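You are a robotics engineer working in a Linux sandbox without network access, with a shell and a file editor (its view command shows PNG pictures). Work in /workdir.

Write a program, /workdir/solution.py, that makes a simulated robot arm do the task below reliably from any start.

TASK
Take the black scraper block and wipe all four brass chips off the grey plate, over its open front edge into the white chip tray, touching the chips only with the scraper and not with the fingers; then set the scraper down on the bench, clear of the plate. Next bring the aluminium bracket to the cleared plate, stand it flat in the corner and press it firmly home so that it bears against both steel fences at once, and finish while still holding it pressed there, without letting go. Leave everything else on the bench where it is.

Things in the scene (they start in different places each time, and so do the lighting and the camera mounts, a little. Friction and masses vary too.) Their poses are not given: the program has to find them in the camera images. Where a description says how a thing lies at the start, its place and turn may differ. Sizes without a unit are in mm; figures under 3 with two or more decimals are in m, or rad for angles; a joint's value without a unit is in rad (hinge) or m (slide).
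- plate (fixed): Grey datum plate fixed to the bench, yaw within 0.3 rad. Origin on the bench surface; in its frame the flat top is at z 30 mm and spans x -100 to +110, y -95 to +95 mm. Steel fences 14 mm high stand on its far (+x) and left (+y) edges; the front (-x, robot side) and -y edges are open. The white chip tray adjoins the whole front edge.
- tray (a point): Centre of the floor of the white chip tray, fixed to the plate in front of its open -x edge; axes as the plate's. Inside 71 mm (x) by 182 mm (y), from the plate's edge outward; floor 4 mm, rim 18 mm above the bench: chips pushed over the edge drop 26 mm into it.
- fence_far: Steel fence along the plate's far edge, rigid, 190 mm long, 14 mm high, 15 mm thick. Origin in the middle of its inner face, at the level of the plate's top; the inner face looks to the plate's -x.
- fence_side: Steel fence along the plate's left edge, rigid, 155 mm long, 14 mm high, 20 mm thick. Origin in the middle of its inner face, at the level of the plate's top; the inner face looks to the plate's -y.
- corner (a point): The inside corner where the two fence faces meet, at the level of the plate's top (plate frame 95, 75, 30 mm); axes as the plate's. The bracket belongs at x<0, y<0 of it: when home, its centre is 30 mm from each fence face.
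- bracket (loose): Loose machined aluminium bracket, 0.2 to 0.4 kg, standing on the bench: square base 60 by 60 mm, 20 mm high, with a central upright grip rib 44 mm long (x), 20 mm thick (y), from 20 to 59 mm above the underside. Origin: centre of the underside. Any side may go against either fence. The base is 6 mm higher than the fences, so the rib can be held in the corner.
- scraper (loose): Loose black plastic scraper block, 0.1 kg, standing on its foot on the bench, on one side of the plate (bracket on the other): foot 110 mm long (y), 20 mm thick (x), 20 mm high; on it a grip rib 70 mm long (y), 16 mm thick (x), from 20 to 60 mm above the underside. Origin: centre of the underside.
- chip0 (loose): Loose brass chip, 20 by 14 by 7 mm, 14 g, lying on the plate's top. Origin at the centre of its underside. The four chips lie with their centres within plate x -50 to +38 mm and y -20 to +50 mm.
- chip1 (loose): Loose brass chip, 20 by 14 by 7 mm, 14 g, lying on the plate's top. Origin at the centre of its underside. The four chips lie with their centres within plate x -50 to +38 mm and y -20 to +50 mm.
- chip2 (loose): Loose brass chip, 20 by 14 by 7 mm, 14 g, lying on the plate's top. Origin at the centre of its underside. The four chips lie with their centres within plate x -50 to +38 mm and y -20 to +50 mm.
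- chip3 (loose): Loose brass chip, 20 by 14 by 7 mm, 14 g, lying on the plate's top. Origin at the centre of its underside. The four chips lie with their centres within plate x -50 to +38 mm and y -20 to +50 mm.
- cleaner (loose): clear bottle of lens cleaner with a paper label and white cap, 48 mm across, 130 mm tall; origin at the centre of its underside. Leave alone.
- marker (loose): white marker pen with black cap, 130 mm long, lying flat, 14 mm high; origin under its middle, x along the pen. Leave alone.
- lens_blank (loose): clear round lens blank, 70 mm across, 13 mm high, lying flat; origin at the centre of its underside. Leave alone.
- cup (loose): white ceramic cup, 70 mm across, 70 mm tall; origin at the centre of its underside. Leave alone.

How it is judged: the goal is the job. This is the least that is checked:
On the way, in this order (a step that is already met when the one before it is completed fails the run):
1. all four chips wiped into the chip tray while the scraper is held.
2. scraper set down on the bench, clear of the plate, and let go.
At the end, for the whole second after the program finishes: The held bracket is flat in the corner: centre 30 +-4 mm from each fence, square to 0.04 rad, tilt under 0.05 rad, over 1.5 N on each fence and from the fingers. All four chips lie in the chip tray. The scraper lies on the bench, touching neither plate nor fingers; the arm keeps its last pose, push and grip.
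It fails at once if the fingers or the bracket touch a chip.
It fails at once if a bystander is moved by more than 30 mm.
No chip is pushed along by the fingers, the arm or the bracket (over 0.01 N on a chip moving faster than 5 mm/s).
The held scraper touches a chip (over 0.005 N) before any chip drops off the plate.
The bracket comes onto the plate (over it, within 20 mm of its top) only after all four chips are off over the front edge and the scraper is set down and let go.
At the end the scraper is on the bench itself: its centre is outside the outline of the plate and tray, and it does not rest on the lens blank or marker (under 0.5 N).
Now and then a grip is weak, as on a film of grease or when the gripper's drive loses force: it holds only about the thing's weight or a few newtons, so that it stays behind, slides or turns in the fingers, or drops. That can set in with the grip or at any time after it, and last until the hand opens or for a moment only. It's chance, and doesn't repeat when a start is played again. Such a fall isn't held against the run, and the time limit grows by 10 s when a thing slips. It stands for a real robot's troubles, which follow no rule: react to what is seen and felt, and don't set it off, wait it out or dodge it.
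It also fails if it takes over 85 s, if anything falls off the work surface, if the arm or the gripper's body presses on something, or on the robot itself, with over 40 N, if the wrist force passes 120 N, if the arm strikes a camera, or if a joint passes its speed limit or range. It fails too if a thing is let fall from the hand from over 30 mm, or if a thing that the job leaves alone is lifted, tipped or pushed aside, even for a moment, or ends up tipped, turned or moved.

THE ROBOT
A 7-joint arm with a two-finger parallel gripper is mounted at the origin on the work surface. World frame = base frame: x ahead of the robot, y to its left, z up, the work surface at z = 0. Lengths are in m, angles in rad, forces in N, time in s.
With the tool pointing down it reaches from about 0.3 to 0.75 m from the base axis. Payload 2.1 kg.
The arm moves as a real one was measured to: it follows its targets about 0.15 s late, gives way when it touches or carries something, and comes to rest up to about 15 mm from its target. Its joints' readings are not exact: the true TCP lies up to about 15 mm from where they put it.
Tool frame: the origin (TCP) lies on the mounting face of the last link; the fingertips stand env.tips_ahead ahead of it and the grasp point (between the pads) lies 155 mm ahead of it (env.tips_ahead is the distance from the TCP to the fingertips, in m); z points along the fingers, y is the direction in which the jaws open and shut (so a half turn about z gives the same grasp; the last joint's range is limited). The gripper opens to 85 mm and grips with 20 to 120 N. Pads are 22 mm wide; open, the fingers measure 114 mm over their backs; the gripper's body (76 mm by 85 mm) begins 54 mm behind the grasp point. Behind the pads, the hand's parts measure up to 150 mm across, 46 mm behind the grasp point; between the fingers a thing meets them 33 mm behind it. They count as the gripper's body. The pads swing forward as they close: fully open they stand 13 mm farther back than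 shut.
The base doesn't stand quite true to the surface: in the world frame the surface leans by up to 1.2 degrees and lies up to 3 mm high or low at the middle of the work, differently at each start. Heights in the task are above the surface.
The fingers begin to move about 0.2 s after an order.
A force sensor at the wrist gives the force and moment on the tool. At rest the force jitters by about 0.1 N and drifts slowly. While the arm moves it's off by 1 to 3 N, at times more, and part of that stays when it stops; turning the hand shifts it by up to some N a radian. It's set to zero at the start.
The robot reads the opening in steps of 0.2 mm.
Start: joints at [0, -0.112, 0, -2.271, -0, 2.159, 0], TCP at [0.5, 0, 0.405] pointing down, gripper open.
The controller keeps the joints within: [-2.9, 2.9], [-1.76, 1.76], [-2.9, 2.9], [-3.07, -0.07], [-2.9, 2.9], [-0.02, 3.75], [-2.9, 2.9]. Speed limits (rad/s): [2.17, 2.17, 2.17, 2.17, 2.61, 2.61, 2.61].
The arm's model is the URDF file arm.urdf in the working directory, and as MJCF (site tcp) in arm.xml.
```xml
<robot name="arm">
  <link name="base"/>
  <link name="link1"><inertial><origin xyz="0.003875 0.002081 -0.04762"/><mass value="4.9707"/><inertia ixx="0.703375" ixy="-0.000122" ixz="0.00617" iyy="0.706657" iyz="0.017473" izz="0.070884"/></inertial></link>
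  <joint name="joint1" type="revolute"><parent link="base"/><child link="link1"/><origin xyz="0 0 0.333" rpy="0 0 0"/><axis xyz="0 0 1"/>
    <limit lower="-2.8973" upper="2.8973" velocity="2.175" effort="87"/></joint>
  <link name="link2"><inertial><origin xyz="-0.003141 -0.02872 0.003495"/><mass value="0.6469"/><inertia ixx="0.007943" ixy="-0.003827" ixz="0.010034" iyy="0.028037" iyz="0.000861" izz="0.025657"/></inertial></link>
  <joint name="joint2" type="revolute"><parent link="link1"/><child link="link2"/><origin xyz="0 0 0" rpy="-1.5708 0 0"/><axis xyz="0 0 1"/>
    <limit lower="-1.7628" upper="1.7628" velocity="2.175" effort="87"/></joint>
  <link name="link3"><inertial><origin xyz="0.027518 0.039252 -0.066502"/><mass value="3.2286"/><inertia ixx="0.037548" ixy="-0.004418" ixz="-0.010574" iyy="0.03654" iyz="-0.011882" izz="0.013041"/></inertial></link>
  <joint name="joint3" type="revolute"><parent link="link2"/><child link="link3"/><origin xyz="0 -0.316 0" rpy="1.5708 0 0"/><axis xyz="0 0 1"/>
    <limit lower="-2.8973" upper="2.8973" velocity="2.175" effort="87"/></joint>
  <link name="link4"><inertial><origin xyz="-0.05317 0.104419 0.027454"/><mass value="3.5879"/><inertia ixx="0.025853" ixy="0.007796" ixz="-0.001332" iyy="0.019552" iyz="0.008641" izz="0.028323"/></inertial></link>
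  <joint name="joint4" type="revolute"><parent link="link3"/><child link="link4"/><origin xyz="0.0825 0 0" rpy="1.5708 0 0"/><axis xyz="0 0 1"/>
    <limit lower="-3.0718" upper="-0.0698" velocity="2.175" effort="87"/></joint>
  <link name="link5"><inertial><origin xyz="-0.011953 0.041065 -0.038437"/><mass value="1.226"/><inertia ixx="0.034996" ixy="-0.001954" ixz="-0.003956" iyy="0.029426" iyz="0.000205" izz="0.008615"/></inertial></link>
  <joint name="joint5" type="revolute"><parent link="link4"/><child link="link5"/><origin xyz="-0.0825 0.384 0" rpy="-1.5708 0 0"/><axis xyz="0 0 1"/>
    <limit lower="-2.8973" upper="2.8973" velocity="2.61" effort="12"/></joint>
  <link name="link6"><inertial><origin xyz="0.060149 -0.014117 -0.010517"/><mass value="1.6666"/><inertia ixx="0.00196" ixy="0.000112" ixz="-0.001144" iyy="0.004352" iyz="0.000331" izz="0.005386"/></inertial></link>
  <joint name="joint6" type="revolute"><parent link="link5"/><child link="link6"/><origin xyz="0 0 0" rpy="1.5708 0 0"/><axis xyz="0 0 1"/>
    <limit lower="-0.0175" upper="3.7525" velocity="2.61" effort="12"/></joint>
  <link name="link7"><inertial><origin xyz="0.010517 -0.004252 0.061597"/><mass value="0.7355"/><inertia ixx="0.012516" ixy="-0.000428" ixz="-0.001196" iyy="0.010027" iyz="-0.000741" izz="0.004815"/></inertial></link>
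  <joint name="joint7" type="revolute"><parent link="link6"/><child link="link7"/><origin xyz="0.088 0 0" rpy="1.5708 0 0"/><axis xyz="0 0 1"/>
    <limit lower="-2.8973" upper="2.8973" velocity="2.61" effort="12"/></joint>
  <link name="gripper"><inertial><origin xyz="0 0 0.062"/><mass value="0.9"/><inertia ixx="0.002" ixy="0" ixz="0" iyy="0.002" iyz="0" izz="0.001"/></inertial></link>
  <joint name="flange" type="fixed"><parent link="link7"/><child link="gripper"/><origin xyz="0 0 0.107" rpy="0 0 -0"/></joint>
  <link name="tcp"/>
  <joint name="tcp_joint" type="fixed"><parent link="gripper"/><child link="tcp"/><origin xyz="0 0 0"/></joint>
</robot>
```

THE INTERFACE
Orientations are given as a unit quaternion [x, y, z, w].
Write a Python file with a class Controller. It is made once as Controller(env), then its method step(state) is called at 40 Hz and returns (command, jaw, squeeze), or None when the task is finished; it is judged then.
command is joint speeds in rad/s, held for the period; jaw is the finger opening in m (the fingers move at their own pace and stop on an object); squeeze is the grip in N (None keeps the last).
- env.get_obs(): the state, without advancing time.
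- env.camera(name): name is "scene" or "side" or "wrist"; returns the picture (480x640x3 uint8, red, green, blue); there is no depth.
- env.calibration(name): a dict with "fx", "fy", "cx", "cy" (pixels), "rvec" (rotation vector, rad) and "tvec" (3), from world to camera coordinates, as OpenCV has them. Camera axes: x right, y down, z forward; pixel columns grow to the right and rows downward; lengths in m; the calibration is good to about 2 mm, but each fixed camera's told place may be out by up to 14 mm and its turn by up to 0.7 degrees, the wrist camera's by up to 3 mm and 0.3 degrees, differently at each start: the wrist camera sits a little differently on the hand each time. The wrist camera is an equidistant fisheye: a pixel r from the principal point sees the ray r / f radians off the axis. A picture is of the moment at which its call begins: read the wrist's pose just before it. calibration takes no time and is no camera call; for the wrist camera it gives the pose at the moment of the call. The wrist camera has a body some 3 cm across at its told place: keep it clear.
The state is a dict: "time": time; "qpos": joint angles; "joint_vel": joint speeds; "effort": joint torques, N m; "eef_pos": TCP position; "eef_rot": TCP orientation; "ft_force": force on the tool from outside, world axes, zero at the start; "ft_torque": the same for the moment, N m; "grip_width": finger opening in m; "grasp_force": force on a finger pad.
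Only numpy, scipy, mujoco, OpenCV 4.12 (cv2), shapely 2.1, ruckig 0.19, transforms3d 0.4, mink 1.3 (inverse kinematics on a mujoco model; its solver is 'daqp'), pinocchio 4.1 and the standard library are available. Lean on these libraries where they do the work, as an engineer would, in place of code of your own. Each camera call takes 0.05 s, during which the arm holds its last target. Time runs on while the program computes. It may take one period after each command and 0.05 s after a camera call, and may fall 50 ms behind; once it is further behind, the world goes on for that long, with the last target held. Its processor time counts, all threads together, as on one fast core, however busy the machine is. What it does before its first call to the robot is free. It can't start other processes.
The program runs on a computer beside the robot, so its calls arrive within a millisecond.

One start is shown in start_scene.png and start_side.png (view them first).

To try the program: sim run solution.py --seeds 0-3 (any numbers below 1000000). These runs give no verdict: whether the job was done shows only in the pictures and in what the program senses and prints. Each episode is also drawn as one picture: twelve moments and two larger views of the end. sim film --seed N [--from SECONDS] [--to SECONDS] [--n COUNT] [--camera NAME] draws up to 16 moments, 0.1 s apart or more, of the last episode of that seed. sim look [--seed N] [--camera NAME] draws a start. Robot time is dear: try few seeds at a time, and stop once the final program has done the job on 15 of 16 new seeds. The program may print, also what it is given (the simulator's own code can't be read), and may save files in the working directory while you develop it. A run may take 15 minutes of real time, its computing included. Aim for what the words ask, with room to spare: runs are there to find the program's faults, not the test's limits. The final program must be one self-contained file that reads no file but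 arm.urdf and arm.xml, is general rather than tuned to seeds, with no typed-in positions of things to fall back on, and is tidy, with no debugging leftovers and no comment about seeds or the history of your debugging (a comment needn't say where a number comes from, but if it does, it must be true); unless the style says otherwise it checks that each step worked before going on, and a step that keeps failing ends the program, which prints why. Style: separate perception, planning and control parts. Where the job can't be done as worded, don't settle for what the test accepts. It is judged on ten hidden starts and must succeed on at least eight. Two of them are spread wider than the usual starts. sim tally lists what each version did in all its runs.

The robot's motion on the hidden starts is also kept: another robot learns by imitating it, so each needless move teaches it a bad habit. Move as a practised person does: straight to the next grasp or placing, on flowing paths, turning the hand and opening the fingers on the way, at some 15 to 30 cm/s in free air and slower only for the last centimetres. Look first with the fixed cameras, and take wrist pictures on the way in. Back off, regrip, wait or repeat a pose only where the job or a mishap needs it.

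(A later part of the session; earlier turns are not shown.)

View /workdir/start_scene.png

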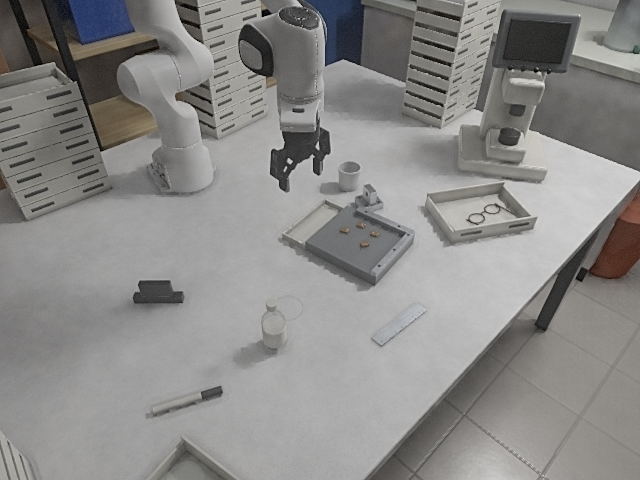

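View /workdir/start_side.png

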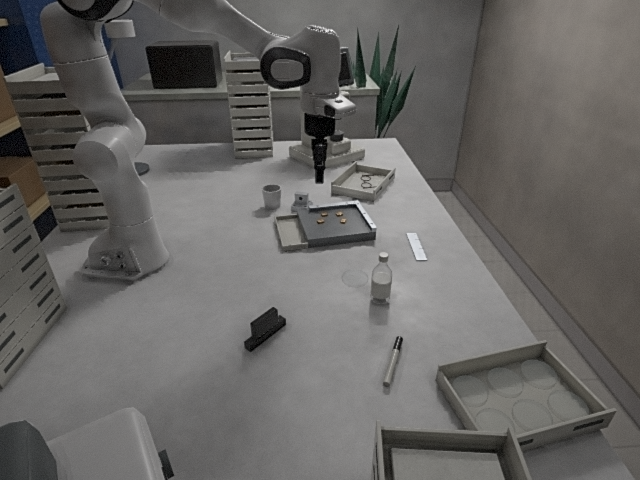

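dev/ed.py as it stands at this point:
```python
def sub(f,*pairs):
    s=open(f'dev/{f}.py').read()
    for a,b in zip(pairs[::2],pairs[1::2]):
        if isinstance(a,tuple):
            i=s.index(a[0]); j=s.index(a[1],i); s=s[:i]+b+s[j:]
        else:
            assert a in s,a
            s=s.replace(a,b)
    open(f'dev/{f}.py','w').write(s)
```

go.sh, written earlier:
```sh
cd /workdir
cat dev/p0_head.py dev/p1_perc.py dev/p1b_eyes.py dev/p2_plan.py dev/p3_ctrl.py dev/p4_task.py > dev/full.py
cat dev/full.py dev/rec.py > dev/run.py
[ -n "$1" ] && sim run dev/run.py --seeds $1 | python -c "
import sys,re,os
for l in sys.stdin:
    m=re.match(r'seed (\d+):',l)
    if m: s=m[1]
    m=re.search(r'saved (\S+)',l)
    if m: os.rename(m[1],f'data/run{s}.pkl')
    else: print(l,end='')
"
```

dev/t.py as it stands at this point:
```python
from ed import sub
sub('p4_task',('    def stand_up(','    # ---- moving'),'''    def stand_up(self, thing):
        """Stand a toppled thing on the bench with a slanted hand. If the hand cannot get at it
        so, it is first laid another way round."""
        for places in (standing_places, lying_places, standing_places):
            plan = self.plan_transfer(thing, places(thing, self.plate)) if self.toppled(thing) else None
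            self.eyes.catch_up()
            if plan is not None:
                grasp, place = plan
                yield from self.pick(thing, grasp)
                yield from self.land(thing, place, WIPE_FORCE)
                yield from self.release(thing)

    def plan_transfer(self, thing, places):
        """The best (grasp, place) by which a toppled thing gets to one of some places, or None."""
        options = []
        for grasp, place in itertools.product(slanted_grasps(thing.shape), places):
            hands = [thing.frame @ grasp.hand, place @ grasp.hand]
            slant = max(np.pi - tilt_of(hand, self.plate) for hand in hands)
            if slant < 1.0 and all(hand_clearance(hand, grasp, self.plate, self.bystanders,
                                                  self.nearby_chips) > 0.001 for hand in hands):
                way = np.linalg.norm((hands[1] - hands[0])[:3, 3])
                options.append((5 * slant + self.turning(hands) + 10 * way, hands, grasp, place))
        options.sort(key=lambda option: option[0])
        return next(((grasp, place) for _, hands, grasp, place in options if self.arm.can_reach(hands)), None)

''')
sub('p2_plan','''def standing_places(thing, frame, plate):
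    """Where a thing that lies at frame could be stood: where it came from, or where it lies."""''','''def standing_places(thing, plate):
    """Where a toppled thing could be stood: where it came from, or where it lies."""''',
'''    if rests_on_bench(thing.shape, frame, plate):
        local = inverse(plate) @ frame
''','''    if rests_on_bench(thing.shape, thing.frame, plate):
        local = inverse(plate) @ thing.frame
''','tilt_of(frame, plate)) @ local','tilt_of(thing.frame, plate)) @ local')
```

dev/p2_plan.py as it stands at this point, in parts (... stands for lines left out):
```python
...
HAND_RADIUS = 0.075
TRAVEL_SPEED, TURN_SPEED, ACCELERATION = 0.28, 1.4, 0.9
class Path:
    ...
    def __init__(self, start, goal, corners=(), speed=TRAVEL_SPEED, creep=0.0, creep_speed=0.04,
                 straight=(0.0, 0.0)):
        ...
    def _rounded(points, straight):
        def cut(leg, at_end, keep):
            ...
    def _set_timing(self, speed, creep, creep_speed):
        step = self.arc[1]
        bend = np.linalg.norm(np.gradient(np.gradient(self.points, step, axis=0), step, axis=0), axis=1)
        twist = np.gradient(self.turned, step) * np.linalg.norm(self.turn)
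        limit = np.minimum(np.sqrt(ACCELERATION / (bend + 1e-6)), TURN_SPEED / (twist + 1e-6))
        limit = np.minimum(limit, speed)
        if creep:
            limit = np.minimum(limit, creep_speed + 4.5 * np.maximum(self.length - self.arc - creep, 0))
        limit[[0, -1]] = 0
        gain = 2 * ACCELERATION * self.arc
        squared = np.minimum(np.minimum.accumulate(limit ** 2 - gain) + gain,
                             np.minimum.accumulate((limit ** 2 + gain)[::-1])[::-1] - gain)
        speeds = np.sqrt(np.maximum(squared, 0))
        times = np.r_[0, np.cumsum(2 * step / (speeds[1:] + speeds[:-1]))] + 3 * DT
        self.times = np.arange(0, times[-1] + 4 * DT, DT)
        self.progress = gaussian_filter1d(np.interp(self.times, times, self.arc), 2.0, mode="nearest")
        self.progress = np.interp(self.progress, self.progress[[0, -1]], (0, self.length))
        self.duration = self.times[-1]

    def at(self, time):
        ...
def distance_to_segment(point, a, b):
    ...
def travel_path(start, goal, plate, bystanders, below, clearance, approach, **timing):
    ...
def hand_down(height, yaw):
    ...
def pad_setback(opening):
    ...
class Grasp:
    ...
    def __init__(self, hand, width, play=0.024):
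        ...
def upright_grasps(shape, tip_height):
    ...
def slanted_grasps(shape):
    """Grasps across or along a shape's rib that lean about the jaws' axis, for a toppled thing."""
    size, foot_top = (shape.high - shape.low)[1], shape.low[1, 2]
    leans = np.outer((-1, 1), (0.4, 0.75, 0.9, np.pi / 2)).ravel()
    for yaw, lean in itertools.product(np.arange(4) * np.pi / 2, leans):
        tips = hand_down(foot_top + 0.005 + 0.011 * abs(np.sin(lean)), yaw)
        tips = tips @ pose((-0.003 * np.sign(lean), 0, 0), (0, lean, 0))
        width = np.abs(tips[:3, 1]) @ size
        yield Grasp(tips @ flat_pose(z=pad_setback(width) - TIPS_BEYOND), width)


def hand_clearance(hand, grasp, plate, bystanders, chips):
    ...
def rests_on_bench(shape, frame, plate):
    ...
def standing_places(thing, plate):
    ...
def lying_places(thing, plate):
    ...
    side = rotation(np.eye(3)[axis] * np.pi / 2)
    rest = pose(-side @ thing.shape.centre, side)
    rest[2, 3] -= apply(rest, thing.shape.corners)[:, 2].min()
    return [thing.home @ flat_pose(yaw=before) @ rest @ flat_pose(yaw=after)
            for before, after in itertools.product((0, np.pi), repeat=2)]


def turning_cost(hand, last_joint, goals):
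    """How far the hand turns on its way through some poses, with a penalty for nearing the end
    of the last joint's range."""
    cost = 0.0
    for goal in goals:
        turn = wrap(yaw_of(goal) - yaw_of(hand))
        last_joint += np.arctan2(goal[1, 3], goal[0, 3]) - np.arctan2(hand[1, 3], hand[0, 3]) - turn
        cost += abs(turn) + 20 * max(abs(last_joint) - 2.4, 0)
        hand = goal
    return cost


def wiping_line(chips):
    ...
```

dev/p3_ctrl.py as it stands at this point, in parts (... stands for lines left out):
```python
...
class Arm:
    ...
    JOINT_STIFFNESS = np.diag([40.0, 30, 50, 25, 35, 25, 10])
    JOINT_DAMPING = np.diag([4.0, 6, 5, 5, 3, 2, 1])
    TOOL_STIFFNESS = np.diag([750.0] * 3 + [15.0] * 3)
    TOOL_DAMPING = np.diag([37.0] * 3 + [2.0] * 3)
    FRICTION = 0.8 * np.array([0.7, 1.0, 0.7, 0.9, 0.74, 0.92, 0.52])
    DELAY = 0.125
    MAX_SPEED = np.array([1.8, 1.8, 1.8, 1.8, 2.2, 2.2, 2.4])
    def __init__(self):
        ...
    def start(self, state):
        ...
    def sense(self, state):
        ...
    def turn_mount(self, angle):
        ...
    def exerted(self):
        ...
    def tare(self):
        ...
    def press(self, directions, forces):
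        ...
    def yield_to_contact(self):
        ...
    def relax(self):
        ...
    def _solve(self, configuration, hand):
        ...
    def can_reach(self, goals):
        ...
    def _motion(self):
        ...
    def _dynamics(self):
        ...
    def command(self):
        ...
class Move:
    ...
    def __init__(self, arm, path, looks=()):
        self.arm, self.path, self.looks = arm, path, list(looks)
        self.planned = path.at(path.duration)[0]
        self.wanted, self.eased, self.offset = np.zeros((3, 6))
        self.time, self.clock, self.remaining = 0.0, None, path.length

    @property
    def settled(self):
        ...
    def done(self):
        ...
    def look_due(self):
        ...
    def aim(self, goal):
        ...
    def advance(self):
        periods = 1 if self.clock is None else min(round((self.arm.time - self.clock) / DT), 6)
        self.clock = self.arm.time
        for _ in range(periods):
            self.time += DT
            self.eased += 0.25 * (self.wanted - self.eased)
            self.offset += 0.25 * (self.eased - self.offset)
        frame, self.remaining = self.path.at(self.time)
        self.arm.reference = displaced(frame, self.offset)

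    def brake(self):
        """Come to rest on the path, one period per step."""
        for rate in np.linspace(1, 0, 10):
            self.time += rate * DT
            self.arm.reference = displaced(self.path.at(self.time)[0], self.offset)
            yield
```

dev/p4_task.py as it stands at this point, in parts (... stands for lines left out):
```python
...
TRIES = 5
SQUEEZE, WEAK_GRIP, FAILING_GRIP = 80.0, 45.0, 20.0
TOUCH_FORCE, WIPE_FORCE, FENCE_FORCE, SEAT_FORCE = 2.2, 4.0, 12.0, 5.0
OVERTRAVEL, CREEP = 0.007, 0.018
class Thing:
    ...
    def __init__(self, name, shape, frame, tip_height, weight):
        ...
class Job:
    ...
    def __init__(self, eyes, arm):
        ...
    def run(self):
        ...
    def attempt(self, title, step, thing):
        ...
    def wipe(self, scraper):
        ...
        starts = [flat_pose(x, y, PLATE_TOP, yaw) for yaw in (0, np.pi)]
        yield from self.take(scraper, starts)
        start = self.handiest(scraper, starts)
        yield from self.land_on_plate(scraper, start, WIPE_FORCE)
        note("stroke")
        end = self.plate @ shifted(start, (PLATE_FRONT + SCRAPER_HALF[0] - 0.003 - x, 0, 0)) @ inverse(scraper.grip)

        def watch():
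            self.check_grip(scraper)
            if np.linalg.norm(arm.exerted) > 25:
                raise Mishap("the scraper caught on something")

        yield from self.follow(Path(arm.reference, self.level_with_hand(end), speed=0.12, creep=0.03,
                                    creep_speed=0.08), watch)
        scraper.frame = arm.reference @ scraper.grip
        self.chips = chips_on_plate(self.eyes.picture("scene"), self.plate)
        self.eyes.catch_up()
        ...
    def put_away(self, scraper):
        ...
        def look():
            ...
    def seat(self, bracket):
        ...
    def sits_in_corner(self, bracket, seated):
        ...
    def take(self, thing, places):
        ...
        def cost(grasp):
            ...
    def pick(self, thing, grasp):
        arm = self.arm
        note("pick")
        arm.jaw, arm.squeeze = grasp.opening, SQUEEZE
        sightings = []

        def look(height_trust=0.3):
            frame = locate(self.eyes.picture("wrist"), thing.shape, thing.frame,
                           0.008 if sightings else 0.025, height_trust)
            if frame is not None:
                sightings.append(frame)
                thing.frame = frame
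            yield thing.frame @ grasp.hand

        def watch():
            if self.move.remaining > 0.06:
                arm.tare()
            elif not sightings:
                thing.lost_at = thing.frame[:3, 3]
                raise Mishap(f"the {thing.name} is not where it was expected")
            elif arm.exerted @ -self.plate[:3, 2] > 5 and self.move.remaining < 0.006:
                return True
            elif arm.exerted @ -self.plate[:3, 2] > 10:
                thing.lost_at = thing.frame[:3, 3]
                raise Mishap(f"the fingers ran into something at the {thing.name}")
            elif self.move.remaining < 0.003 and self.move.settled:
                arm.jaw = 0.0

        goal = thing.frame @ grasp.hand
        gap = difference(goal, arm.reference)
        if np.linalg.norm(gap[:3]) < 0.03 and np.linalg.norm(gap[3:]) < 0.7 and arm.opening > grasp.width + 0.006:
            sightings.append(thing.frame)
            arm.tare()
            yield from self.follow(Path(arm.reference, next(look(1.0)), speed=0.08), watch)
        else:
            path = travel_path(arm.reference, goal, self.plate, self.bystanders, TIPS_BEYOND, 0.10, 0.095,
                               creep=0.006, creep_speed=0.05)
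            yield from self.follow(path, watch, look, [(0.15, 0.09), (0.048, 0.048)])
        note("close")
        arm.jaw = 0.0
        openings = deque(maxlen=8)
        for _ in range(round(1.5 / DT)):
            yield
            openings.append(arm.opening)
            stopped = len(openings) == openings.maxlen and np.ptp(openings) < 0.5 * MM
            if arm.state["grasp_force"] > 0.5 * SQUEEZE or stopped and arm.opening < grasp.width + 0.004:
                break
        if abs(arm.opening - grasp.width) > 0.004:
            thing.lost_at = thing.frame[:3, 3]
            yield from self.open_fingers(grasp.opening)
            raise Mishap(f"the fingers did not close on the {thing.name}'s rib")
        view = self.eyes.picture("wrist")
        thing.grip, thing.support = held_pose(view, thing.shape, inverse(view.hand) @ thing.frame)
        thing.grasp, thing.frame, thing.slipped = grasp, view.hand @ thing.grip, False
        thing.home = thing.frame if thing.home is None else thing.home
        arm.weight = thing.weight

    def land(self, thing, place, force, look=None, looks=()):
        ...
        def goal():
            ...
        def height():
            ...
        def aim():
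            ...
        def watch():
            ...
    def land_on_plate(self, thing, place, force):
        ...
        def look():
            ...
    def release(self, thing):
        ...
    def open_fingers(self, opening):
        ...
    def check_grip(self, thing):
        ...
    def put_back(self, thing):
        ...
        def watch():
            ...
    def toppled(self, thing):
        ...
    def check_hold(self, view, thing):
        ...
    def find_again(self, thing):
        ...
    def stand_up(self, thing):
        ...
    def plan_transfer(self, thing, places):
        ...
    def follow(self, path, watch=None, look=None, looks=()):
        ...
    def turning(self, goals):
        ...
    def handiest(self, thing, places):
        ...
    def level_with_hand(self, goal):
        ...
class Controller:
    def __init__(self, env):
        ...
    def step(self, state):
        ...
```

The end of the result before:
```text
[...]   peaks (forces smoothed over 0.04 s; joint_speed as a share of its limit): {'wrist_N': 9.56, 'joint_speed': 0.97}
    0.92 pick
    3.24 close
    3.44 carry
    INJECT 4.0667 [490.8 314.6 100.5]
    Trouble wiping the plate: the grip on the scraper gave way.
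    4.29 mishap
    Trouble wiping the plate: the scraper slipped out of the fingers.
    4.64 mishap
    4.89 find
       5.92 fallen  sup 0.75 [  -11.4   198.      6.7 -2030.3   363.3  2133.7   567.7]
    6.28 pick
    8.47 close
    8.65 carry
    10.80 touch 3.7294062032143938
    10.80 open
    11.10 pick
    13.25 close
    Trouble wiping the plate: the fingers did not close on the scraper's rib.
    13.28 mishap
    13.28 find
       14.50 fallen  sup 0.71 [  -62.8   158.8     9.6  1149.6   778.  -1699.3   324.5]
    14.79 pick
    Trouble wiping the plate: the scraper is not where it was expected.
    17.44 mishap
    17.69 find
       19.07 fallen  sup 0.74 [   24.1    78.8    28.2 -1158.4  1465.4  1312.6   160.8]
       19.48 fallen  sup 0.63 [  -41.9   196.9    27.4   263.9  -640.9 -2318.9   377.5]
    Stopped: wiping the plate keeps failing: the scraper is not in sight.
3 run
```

```bash
cd /workdir; ls -t pics | head -4; sim film --seed 2 --from 7.5 --to 21 --n 16 --camera side;  sim film --seed 8 --from 7.5 --to 15 --n 16 --camera scene; sim film --seed 4 --from 7.5 --to 13 --n 12 --camera side; cat dev/show.py
```

```text
film_91_8.png
film_91_4.png
film_91_2.png
film_88_3.png
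picture: /workdir/pics/part_2_2.png
picture: /workdir/pics/part_3_8.png
picture: /workdir/pics/part_4_4.png
import pickle,sys
exec(open('dev/full.py').read())
def draw(im,v,sh,T,col):
    for p in v.edges_of(sh,T)[1]:
        if abs(p).max()<2000: cv2.circle(im,tuple(np.round(p).astype(int).tolist()),1,col,-1)
out=[]
for s in sys.argv[1].split(','):
  R=pickle.load(open(f'data/run{s}.pkl','rb'))
  t0,t1=map(float,sys.argv[2:4]) if len(sys.argv)>2 else (0.5,99)
  for i,(n,o,c,im) in enumerate(R['pics']):
    if not t0<=o['time']<=t1 or (n!='wrist' and len(sys.argv)<5): continue
    v=View(im,c,o['grip_width'] if n=='wrist' else None); im=im[...,::-1].copy()
    if i in R.get('fw',{}): v.from_world=R['fw'][i][0]
    if n=='wrist': im=(255*(im/255)**.7).astype(np.uint8)
    for k,kind,sh,T,su in R['fits']:
        if k==i: draw(im,v,globals()[sh],T,(0,0,255) if kind!='held' else (0,255,0))
    cv2.drawContours(im,cv2.findContours(v.clear,cv2.RETR_LIST,cv2.CHAIN_APPROX_SIMPLE)[0],-1,(255,128,0),1)
    cv2.putText(im,'%s %.2f'%(s,o['time']),(8,22),0,.7,(0,0,200),2); out.append(im)
out=out[:12]
while len(out)%3: out.append(out[0]*0)
cv2.imwrite('pics/a.png',np.vstack([np.hstack(out[i:i+3]) for i in range(0,len(out),3)]))
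```

View /workdir/pics/part_2_2.png

```bash
cd /workdir; python dev/show.py 2,8 5 16
```

View /workdir/pics/a.png

View /workdir/pics/part_3_8.png

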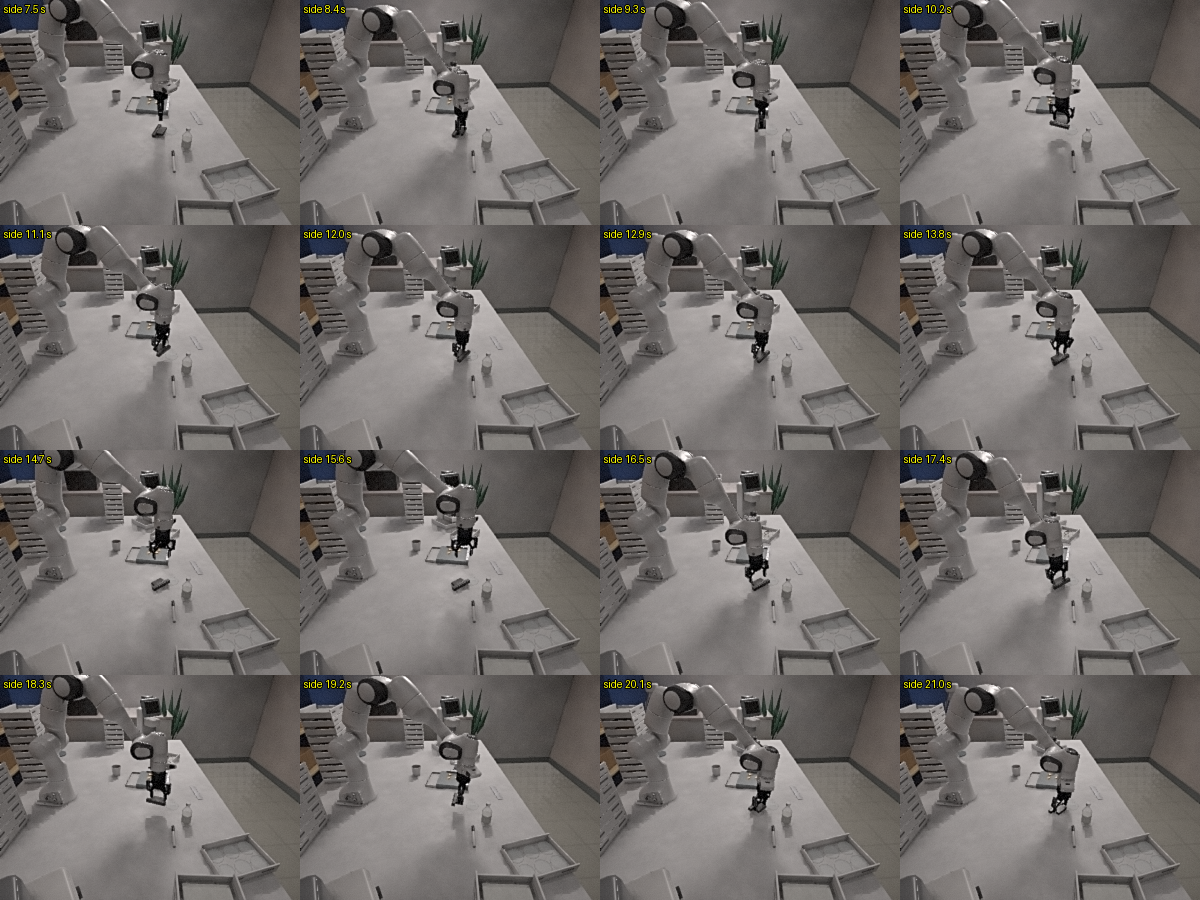

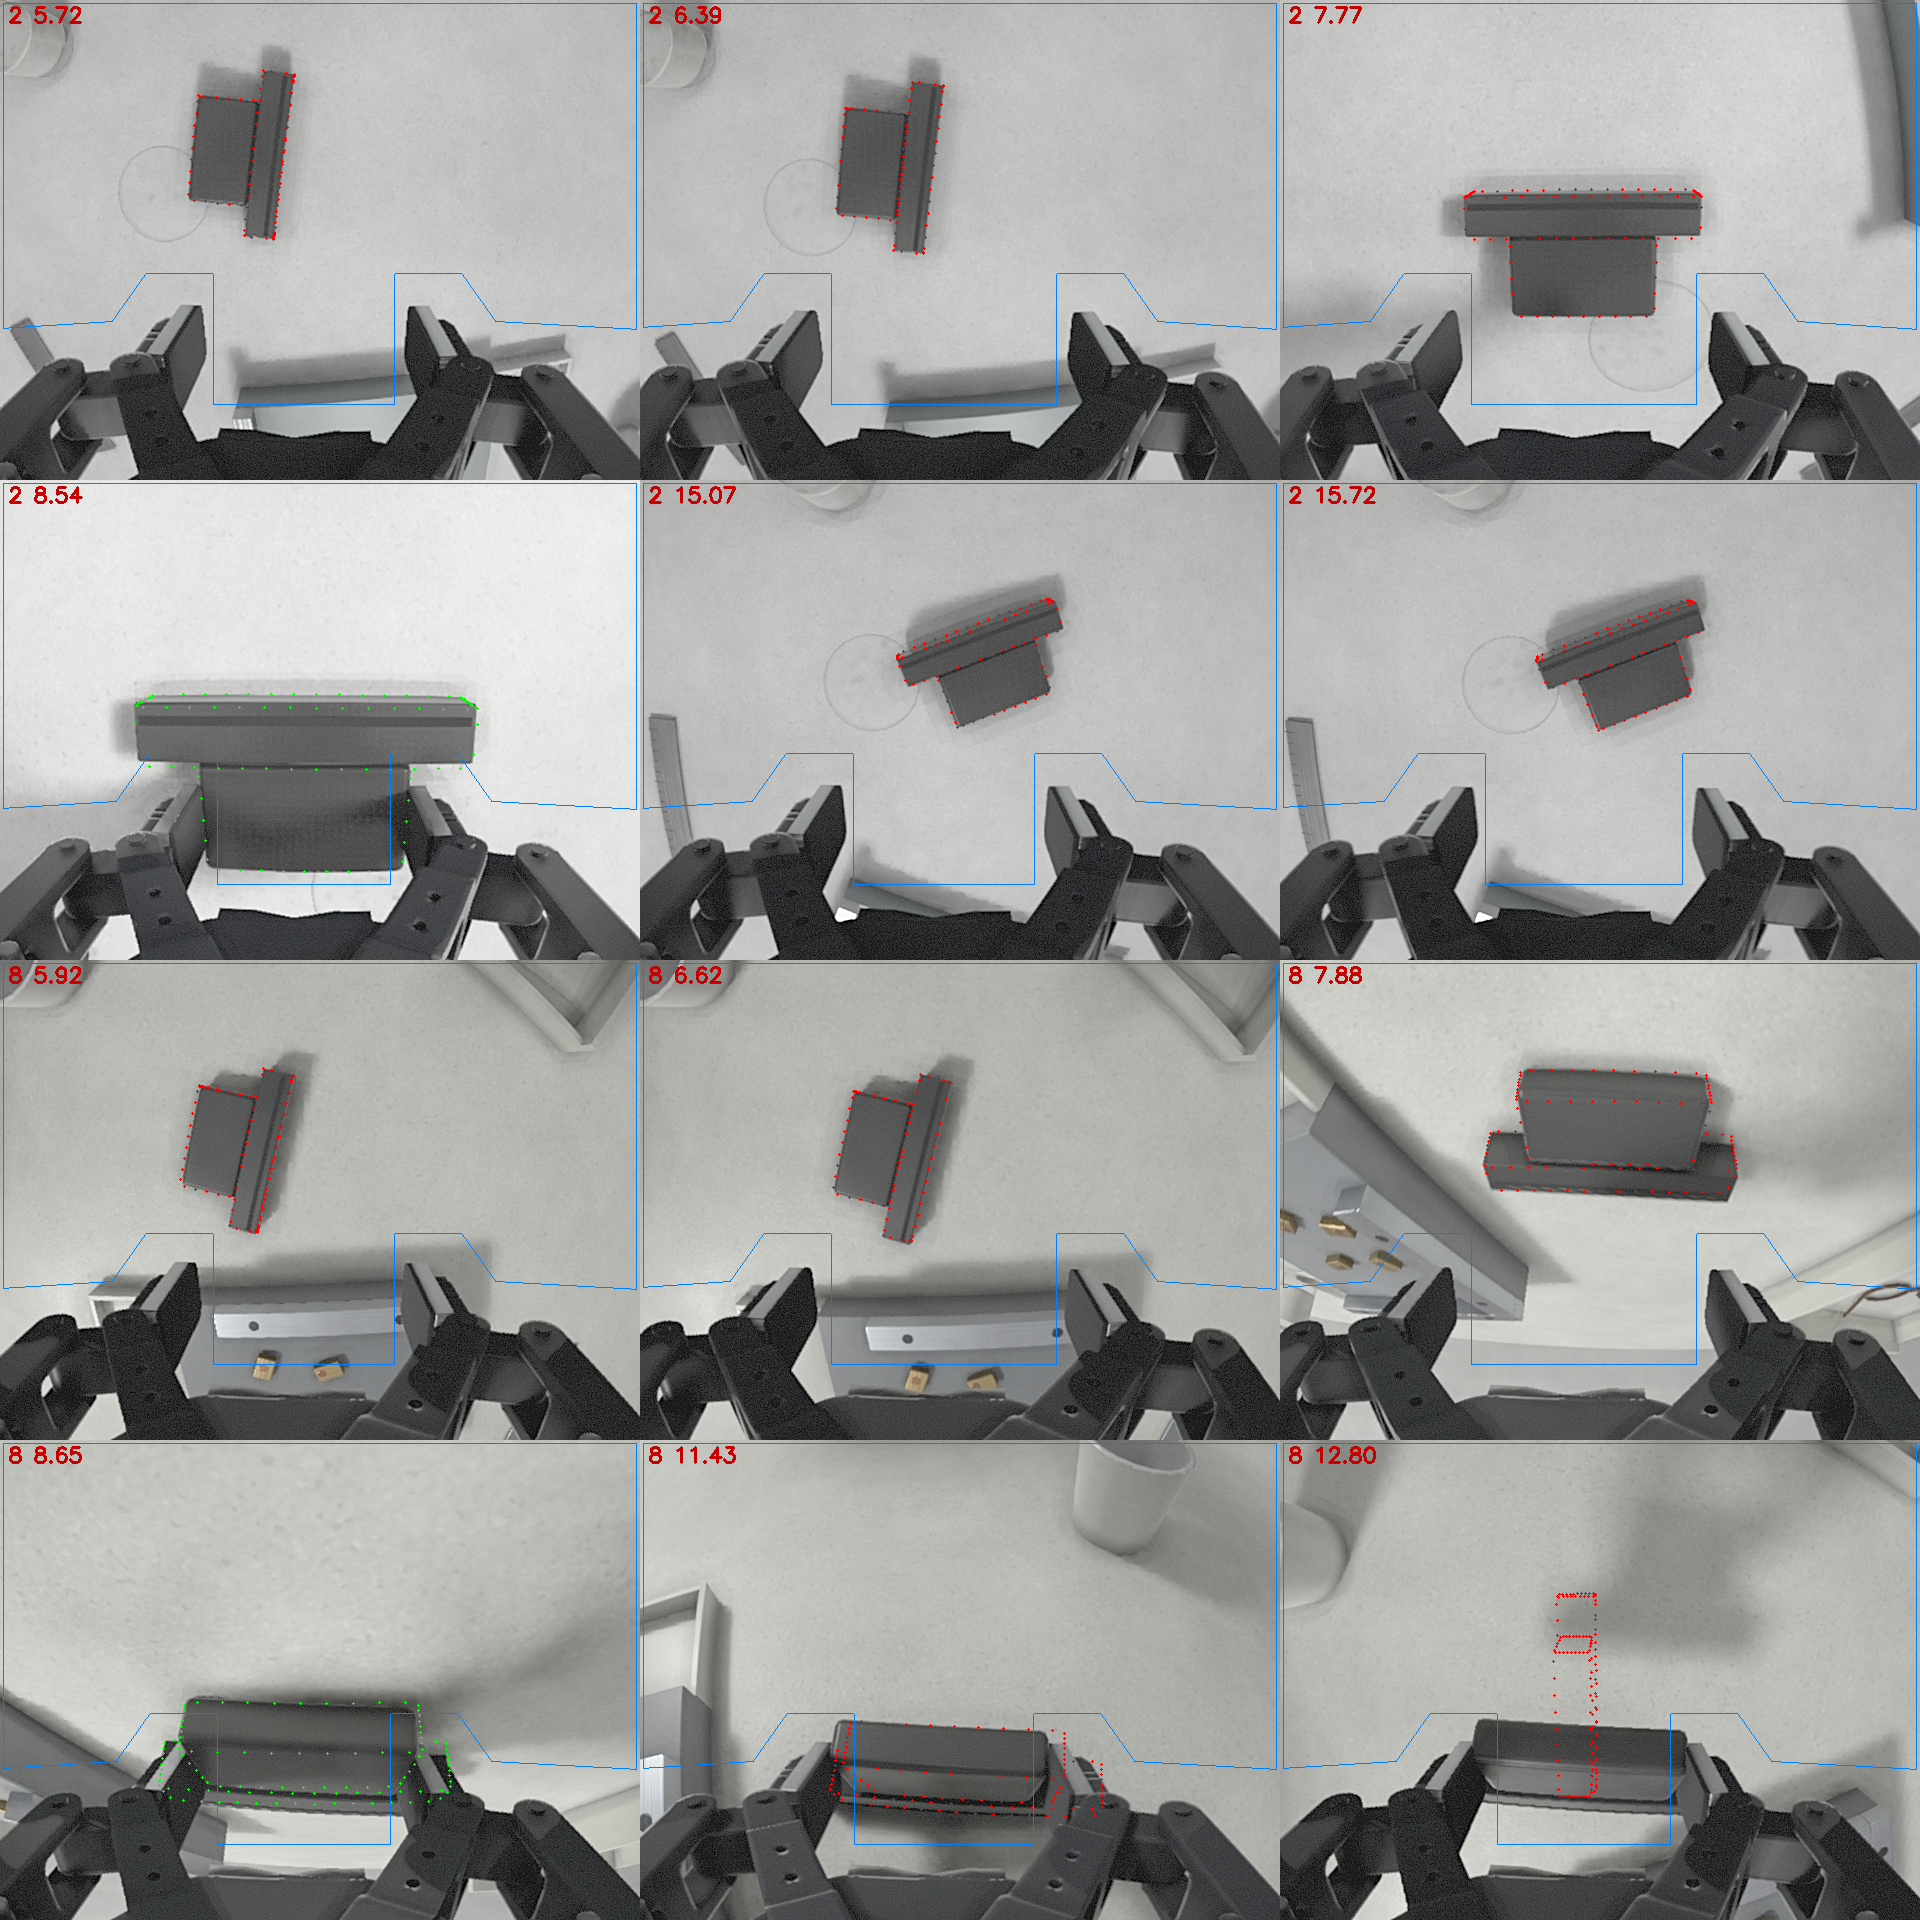

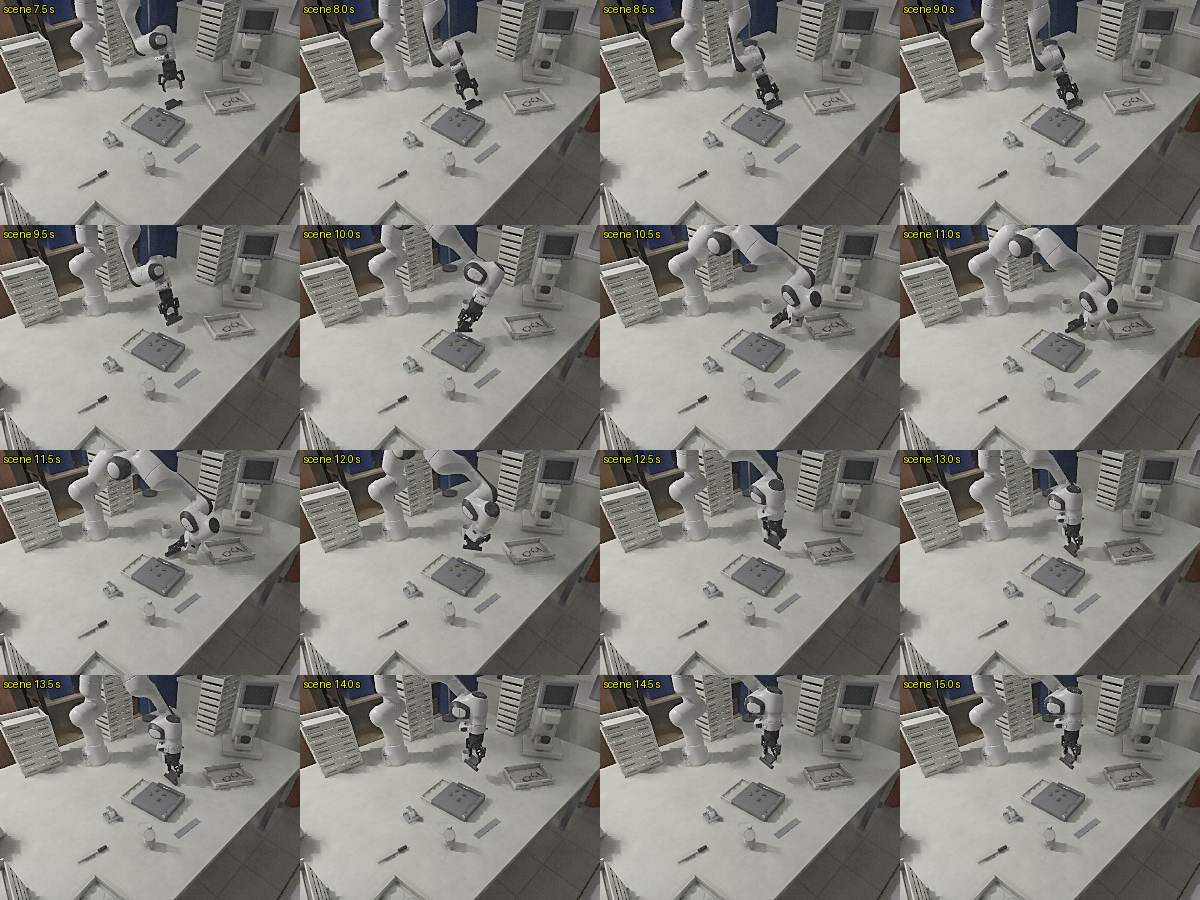

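```bash
cd /workdir; python - <<'E'
import pickle,numpy as np
np.set_printoptions(precision=2,suppress=True,linewidth=200)
for s in (8,2,4):
    R=pickle.load(open(f'data/run{s}.pkl','rb'))
    v=np.array([l['st']['joint_vel'] for l in R['log']]); t=np.array([l['t'] for l in R['log']])
    k=np.abs(v).argmax(0); print(s,np.abs(v).max(0),t[k])
    if s==8:
        for l in R['log'][::4]:
            if 7<l['t']<13: print('%.2f'%l['t'],np.array(l['st']['qpos']),np.array(l['st']['joint_vel']),l['cmd'])
E
```

```text
8 [0.68 1.46 0.95 1.7  2.33 2.16 2.54] [ 9.43 10.2   9.47 10.25  9.53  9.65  9.7 ]
7.08 [ 0.42  0.13  0.   -2.35 -0.4   2.55  1.8 ] [ 0.24 -0.09 -0.08 -0.41 -1.57  0.52  0.28] [ 0.11 -0.02 -0.08 -0.26 -1.83  0.37  0.56]
7.17 [ 0.44  0.12 -0.   -2.39 -0.57  2.6   1.83] [ 0.17 -0.07 -0.09 -0.36 -1.71  0.44  0.42] [ 0.06  0.02 -0.05 -0.19 -2.    0.27  0.72]
7.28 [ 0.45  0.11 -0.01 -2.42 -0.75  2.64  1.88] [ 0.1  -0.04 -0.08 -0.29 -1.88  0.37  0.59] [ 0.02  0.14 -0.01 -0.07 -2.13  0.18  0.87]
7.38 [ 0.46  0.11 -0.02 -2.45 -0.94  2.67  1.95] [ 0.05  0.   -0.05 -0.23 -2.03  0.27  0.75] [-0.08  0.11  0.12 -0.07 -2.2   0.05  0.95]
7.47 [ 0.46  0.11 -0.02 -2.47 -1.15  2.69  2.03] [ 0.01  0.   -0.   -0.19 -2.14  0.16  0.87] [-0.06  0.12  0.16 -0.07 -2.2  -0.09  0.99]
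7.58 [ 0.46  0.12 -0.02 -2.48 -1.37  2.7   2.12] [ 0.01  0.04  0.01 -0.15 -2.19  0.06  0.94] [ 0.1   0.18  0.12 -0.11 -2.2  -0.47  1.06]
7.67 [ 0.46  0.12 -0.02 -2.5  -1.59  2.7   2.22] [-0.    0.11  0.05 -0.13 -2.21  0.    0.97] [ 0.13  0.53  0.1   0.03 -2.2  -0.49  1.  ]
7.78 [ 0.46  0.14 -0.01 -2.51 -1.81  2.69  2.32] [ 0.04  0.22  0.08 -0.12 -2.21 -0.27  1.02] [ 0.14  0.77  0.02  0.14  1.27 -0.25  0.95]
7.92 [ 0.47  0.17 -0.   -2.51 -1.98  2.66  2.41] [ 0.05  0.45  0.05  0.06 -0.77 -0.24  0.84] [-0.03  0.11  0.28  0.01 -0.73 -0.18  1.2 ]
8.03 [ 0.48  0.26  0.   -2.49 -2.06  2.62  2.51] [ 0.04  0.56  0.06  0.25 -0.4  -0.18  0.6 ] [ 0.07  0.3  -0.01  0.11 -0.18 -0.1   0.26]
8.12 [ 0.48  0.3   0.01 -2.47 -2.09  2.61  2.57] [ 0.07  0.35  0.02  0.18 -0.28 -0.1   0.41] [ 0.08  0.2  -0.05  0.07 -0.12 -0.06  0.17]
8.22 [ 0.49  0.33  0.01 -2.45 -2.11  2.6   2.6 ] [ 0.06  0.21  0.    0.09 -0.17 -0.08  0.25] [ 0.05  0.14 -0.03  0.04 -0.09 -0.05  0.12]
8.32 [ 0.5   0.35  0.01 -2.45 -2.13  2.6   2.62] [ 0.03  0.15 -0.    0.05 -0.12 -0.07  0.16] [ 0.03 -0.06 -0.04 -0.07 -0.01 -0.01  0.  ]
8.43 [ 0.5   0.36  0.01 -2.44 -2.14  2.59  2.63] [ 0.01  0.08 -0.    0.02 -0.07 -0.04  0.09] [ 0.01  0.03 -0.04 -0.    0.03  0.09 -0.02]
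8.53 [ 0.5   0.36  0.01 -2.44 -2.14  2.59  2.64] [-0.    0.02 -0.    0.   -0.01 -0.    0.01] [ 0.01 -0.03 -0.02 -0.02  0.05  0.04 -0.07]
8.62 [ 0.5   0.36  0.01 -2.44 -2.14  2.59  2.64] [ 0.   -0.03  0.01 -0.   -0.05 -0.07  0.02] [ 0.01 -0.01 -0.02 -0.01  0.01  0.01 -0.01]
8.78 [ 0.5   0.36  0.   -2.44 -2.14  2.59  2.64] [ 0.    0.02 -0.    0.   -0.02 -0.02  0.  ] [-0.01 -0.5  -0.06 -0.29  0.33  0.23 -0.53]
8.88 [ 0.5   0.36  0.   -2.44 -2.14  2.59  2.64] [ 0.01 -0.01 -0.01  0.   -0.   -0.    0.  ] [-0.03 -0.59 -0.04 -0.3   0.39  0.19 -0.55]
8.97 [ 0.5   0.35  0.   -2.44 -2.14  2.59  2.63] [ 0.   -0.2  -0.03 -0.08  0.1   0.04 -0.13] [-0.08 -0.45 -0.   -0.16  0.55  0.22 -0.71]
9.07 [ 0.5   0.32 -0.   -2.46 -2.11  2.6   2.6 ] [-0.   -0.47 -0.06 -0.17  0.39  0.19 -0.51] [-1.8  -0.26 -0.73  1.28  1.6   2.2  -2.4 ]
9.18 [ 0.5   0.27 -0.01 -2.47 -2.06  2.62  2.54] [-0.07 -0.52 -0.17 -0.05  0.78  0.45 -0.86] [-0.27 -0.52  0.18 -0.61  2.2   0.79 -2.4 ]
9.28 [ 0.47  0.22 -0.04 -2.47 -1.93  2.74  2.38] [-0.49 -0.31 -0.24 -0.01  1.7   1.73 -2.16] [-0.94 -0.45  1.04 -0.38  2.2  -0.11 -2.4 ]
9.38 [ 0.41  0.2  -0.04 -2.48 -1.74  2.87  2.15] [-0.59 -0.27  0.3  -0.31  2.05  0.83 -2.35] [-0.36  0.26  0.73  1.    2.2  -1.69 -2.4 ]
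9.47 [ 0.35  0.17  0.03 -2.51 -1.53  2.9   1.91] [-0.62 -0.23  0.95  0.02  2.24 -0.32 -2.38] [ 0.22  0.6  -0.37  1.54  2.2  -2.2  -2.4 ]
9.57 [ 0.31  0.16  0.11 -2.47 -1.3   2.79  1.67] [-0.14 -0.03  0.42  0.82  2.31 -1.76 -2.43] [ 0.18  0.62 -0.56  1.39  2.2  -2.13 -2.4 ]
9.68 [ 0.3   0.16  0.11 -2.36 -1.07  2.58  1.43] [-0.03  0.22 -0.3   1.25  2.19 -2.14 -2.52] [ 0.01  0.78 -0.28  1.43  2.2  -2.04 -2.4 ]
9.78 [ 0.3   0.2   0.07 -2.23 -0.86  2.38  1.18] [-0.11  0.53 -0.49  1.23  2.09 -1.86 -2.49] [-0.07  1.01 -0.06  1.6   2.2  -2.02 -2.4 ]
9.88 [ 0.29  0.27  0.03 -2.11 -0.65  2.2   0.93] [-0.12  0.8  -0.23  1.2   2.12 -1.72 -2.31] [ 0.07  1.53 -0.42  1.8   2.2  -2.15 -2.4 ]
9.97 [ 0.28  0.36  0.02 -1.98 -0.43  2.03  0.71] [ 0.02  1.05 -0.03  1.37  2.17 -1.83 -2.17] [-0.2   1.18 -0.04  1.8   2.2  -1.94 -2.4 ]
10.07 [ 0.28  0.48  0.02 -1.84 -0.22  1.84  0.5 ] [ 0.    1.3  -0.04  1.54  2.17 -1.83 -2.15] [-0.25  1.74  0.03  1.8   2.2  -2.01 -2.4 ]
10.18 [ 0.28  0.62  0.01 -1.68  0.    1.66  0.28] [-0.02  1.44 -0.11  1.56  2.22 -1.76 -2.17] [ 0.9  -1.28 -0.57 -1.8  -0.4   2.2  -0.03]
10.28 [ 0.28  0.75  0.   -1.52  0.2   1.52  0.11] [ 0.01  0.99 -0.04  1.61  1.36 -0.72 -1.03] [-0.1   0.04  0.1  -0.19  0.03  0.5   0.42]
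10.38 [ 0.28  0.8  -0.   -1.41  0.28  1.5   0.06] [-0.03  0.15 -0.07  0.48  0.37 -0.   -0.15] [-0.08  0.01  0.08 -0.27 -0.24  0.29  0.45]
10.47 [ 0.27  0.8  -0.01 -1.4   0.29  1.51  0.06] [-0.13  0.03  0.   -0.08 -0.    0.14 -0.  ] [-0.03  0.07  0.04 -0.16 -0.2   0.17  0.43]
10.57 [ 0.26  0.81 -0.01 -1.42  0.29  1.53  0.06] [-0.11  0.11  0.   -0.21  0.    0.21  0.13] [ 0.08  0.1  -0.05 -0.07 -0.18  0.11  0.4 ]
10.68 [ 0.25  0.82 -0.01 -1.44  0.29  1.55  0.08] [-0.02  0.15  0.   -0.16 -0.09  0.18  0.3 ] [ 0.05  0.07 -0.01 -0.02 -0.17  0.07  0.35]
10.78 [ 0.25  0.84 -0.   -1.45  0.28  1.56  0.12] [ 0.03  0.13  0.01 -0.04 -0.13  0.08  0.41] [ 0.04  0.12 -0.01  0.14 -0.14 -0.03  0.26]
10.88 [ 0.26  0.84 -0.   -1.45  0.26  1.56  0.16] [ 0.06  0.01  0.01  0.   -0.16  0.01  0.34] [ 0.02 -0.09 -0.02 -0.   -0.09 -0.2   0.16]
10.97 [ 0.26  0.84 -0.   -1.45  0.25  1.57  0.19] [ 0.05 -0.   -0.    0.   -0.17 -0.    0.24] [-0.03 -0.02  0.03  0.   -0.07 -0.05  0.09]
11.07 [ 0.27  0.84 -0.   -1.45  0.23  1.57  0.21] [ 0.01 -0.    0.   -0.   -0.1  -0.01  0.15] [-0.04 -0.01  0.03  0.   -0.03 -0.02  0.04]
11.18 [ 0.27  0.84 -0.   -1.45  0.22  1.57  0.22] [ 0.   -0.01  0.    0.   -0.06  0.    0.09] [-0.01 -0.24  0.   -0.14  0.   -0.1  -0.03]
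11.28 [ 0.27  0.84 -0.   -1.45  0.22  1.57  0.23] [ 0.   -0.05  0.   -0.   -0.03 -0.    0.04] [-0.01 -0.34 -0.   -0.17  0.06 -0.16  0.  ]
11.38 [ 0.27  0.83 -0.   -1.45  0.22  1.56  0.23] [-0.   -0.16  0.   -0.    0.01 -0.1   0.02] [-0.02 -0.14  0.01  0.08  0.02 -0.3   0.08]
11.53 [ 0.27  0.79 -0.   -1.45  0.22  1.53  0.24] [-0.01 -0.29  0.   -0.   -0.   -0.29  0.07] [ 0.5  -1.8  -0.32 -1.8   0.62  2.2   2.4 ]
11.62 [ 0.26  0.76 -0.01 -1.46  0.24  1.53  0.29] [-0.07 -0.51 -0.16 -0.34  0.54  0.38  1.14] [-0.06 -0.68 -0.04 -0.87  0.32  0.88  1.08]
11.72 [ 0.25  0.69 -0.02 -1.54  0.29  1.6   0.43] [-0.08 -0.78 -0.11 -1.08  0.46  0.87  1.41] [-0.02 -0.7  -0.01 -0.96  0.22  0.92  1.09]
11.82 [ 0.25  0.61 -0.03 -1.65  0.33  1.7   0.56] [-0.06 -0.75 -0.04 -1.21  0.32  0.98  1.18] [ 0.09 -0.65 -0.02 -0.86  0.13  0.92  1.13]
11.93 [ 0.24  0.54 -0.03 -1.77  0.36  1.8   0.67] [-0.   -0.71 -0.   -1.08  0.23  0.99  1.14] [ 0.09 -0.58  0.03 -0.72  0.05  0.87  1.2 ]
12.03 [ 0.25  0.47 -0.03 -1.87  0.38  1.89  0.79] [ 0.05 -0.68  0.   -0.92  0.15  0.94  1.17] [ 0.12 -0.53  0.04 -0.63 -0.04  0.84  1.28]
12.12 [ 0.25  0.4  -0.03 -1.95  0.39  1.98  0.91] [ 0.11 -0.65  0.02 -0.79  0.05  0.9   1.24] [ 0.15 -0.48  0.04 -0.56 -0.34  0.81  1.46]
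12.22 [ 0.27  0.34 -0.03 -2.03  0.39  2.07  1.04] [ 0.14 -0.59  0.04 -0.7  -0.    0.87  1.33] [ 0.21 -0.43  0.   -0.52 -0.33  0.77  1.55]
12.32 [ 0.28  0.28 -0.02 -2.1   0.38  2.16  1.17] [ 0.18 -0.52  0.03 -0.64 -0.14  0.84  1.42] [ 0.23 -0.36 -0.01 -0.45 -0.47  0.69  1.69]
12.43 [ 0.3   0.24 -0.02 -2.16  0.36  2.24  1.32] [ 0.21 -0.45  0.01 -0.56 -0.32  0.78  1.57] [ 0.21 -0.27  0.05 -0.41 -0.54  0.59  1.55]
12.53 [ 0.32  0.2  -0.02 -2.21  0.32  2.31  1.48] [ 0.21 -0.36  0.02 -0.47 -0.46  0.66  1.61] [ 0.53 -0.78 -0.12 -0.88 -0.88  0.83  2.4 ]
12.62 [ 0.34  0.17 -0.02 -2.25  0.27  2.38  1.65] [ 0.23 -0.12  0.01 -0.44 -0.58  0.8   1.75] [-0.05  0.8  -0.01  0.33 -0.61  0.46  1.24]
12.72 [ 0.37  0.17 -0.02 -2.3   0.2   2.47  1.84] [ 0.23  0.03  0.   -0.37 -0.8   0.79  2.01] [ 0.47 -0.    0.02 -0.57  0.5   0.82 -1.26]
12.88 [ 0.38  0.2  -0.01 -2.32  0.15  2.55  1.95] [-0.    0.39  0.06 -0.08  0.    0.49 -0.06] [-0.33 -0.01  0.29 -0.07  0.12  0.07 -0.22]
12.97 [ 0.38  0.24 -0.01 -2.32  0.16  2.59  1.94] [-0.    0.38  0.02 -0.    0.11  0.38 -0.17] [-0.03  0.27  0.03  0.06  0.11  0.18 -0.14]
2 [0.52 0.59 0.28 0.68 0.35 1.2  2.16] [ 4.19  2.49  9.14 16.02 16.12 16.12 17.79]
4 [0.51 0.5  0.13 0.42 0.2  0.47 1.88] [ 2.2   2.7   1.48  2.5  11.47  2.85  2.02]
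```

```bash
cd /workdir; cat dev/tsur.py; cat > dev/t.py <<'E'
from ed import sub
sub('p2_plan',('def standing_places','def turning_cost'),'''def standing_places(thing, plate):
    """Where a toppled thing could be stood: where it came from, or else where it lies."""
    places = [thing.home]
    if rests_on_bench(thing.shape, thing.frame, plate):
        local = inverse(plate) @ thing.frame
        axis = np.cross(local[:3, 2], UP)
        upright = rotation(axis / np.linalg.norm(axis) * tilt_of(thing.frame, plate)) @ local[:3, :3]
        places.append(plate @ flat_pose(*apply(local, thing.shape.centre)[:2], 0, yaw_of(upright)))
    return [[place @ flat_pose(yaw=flip + yaw) for flip in (0, np.pi) for yaw in (-0.25, 0.25)]
            for place in places]


''','(0.4, 0.75, 0.9, np.pi / 2)','(0.4, 0.75, 0.9, 1.15)',
'''np.gradient(self.turned, step) * np.linalg.norm(self.turn)''','''np.gradient(self.turned, step) * np.linalg.norm(self.turn * (2, 2, 1))''')
sub('p3_ctrl','''        self.time, self.clock, self.remaining = 0.0, None, path.length
''','''        self.time, self.clock, self.remaining = 0.0, None, path.length
        self.rate = 1.0
''','''        for _ in range(periods):
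            self.time += DT
''','''        load = np.max(np.abs(self.arm.speed) / self.arm.MAX_SPEED) / 0.85
        self.rate = min(1.0, self.rate * (0.6 + 0.4 / max(load, 0.85)))  # slow down for fast joints
        for _ in range(periods):
            self.time += self.rate * DT
''','np.linspace(1, 0, 10)','np.linspace(self.rate, 0, 10)')
sub('p4_task',('    def stand_up(','    def plan_transfer'),'''    def stand_up(self, thing):
        """Stand a toppled thing on the bench with a slanted hand, if there is a way to."""
        for places in standing_places(thing, self.plate):
            plan = self.plan_transfer(thing, places)
            self.eyes.catch_up()
            if plan is not None:
                grasp, place = plan
                yield from self.pick(thing, grasp)
                yield from self.land(thing, place, WIPE_FORCE)
                yield from self.release(thing)
                return

''','slant < 1.0 and','slant < 1.25 and',
'''        arm.jaw, arm.squeeze = grasp.opening, SQUEEZE
''','''        arm.jaw, arm.squeeze = max(arm.jaw, grasp.opening), SQUEEZE
''','''        def watch():
            if self.move.remaining > 0.06:
''','''        def watch():
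            if (inverse(self.plate) @ arm.hand)[2, 3] > 0.085:
                arm.jaw = grasp.opening
            if self.move.remaining > 0.06:
''')
E
python dev/t.py; bash dev/go.sh
```

```text
import pickle,time
exec(open('dev/full.py').read())
np.set_printoptions(precision=3,suppress=True,linewidth=200)
class Env:
    def __init__(s,d): s.d=d
    def get_obs(s): return s.d['obs']
    def calibration(s,n): return s.d[n][0]
    def camera(s,n): return s.d[n][1]
out=[]
for i in list(range(24))+list(range(100,132)):
    d=pickle.load(open(f'data/s{i}.pkl','rb')); a=Arm(); a.start(d['obs']); e=Eyes(Env(d),a); t=time.process_time()
    try: P,ch,sc,br,bo,cu=e.survey()
    except Failure as f: print(i,f); continue
    t=time.process_time()-t; by=[(BOTTLE,bo),(CUP,cu)]
    cl=[[hand_clearance(T@g.hand,g,P,by,[]) for g in upright_grasps(sh,.028)] for sh,T in((SCRAPER,sc),(BRACKET,br))]
    v=[e.picture(n) for n in('scene','side')]
    print(i,'%.2f'%t,'%.3f'%yaw_of(a.mount),P[:2,3],sc[:2,3],br[:2,3],bo[:2,3],cu[:2,3],np.ravel(cl),len(ch),[len(spilled_chips(x,P)) for x in v],len(chips_on_plate(v[0],P)))
    if i>=100:
        row=[]
        for sh,T in zip((SCRAPER,BRACKET,BOTTLE,CUP),(sc,br,bo,cu)):
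            im=cv2.resize(v[0].image[...,::-1],None,fx=2,fy=2)
            for p in v[0].edges_of(sh,T)[1]: cv2.circle(im,tuple(np.round(p*2+.5).astype(int).tolist()),0,(0,0,255),-1)
            row.append(cv2.getRectSubPix(im,(116,116),tuple(v[0].project(apply(T,sh.centre))*2)))
        out.append(np.hstack(row))
cv2.imwrite('pics/a.png',np.vstack([np.hstack(out[i:i+4]) for i in range(0,len(out)-3,4)]))
```

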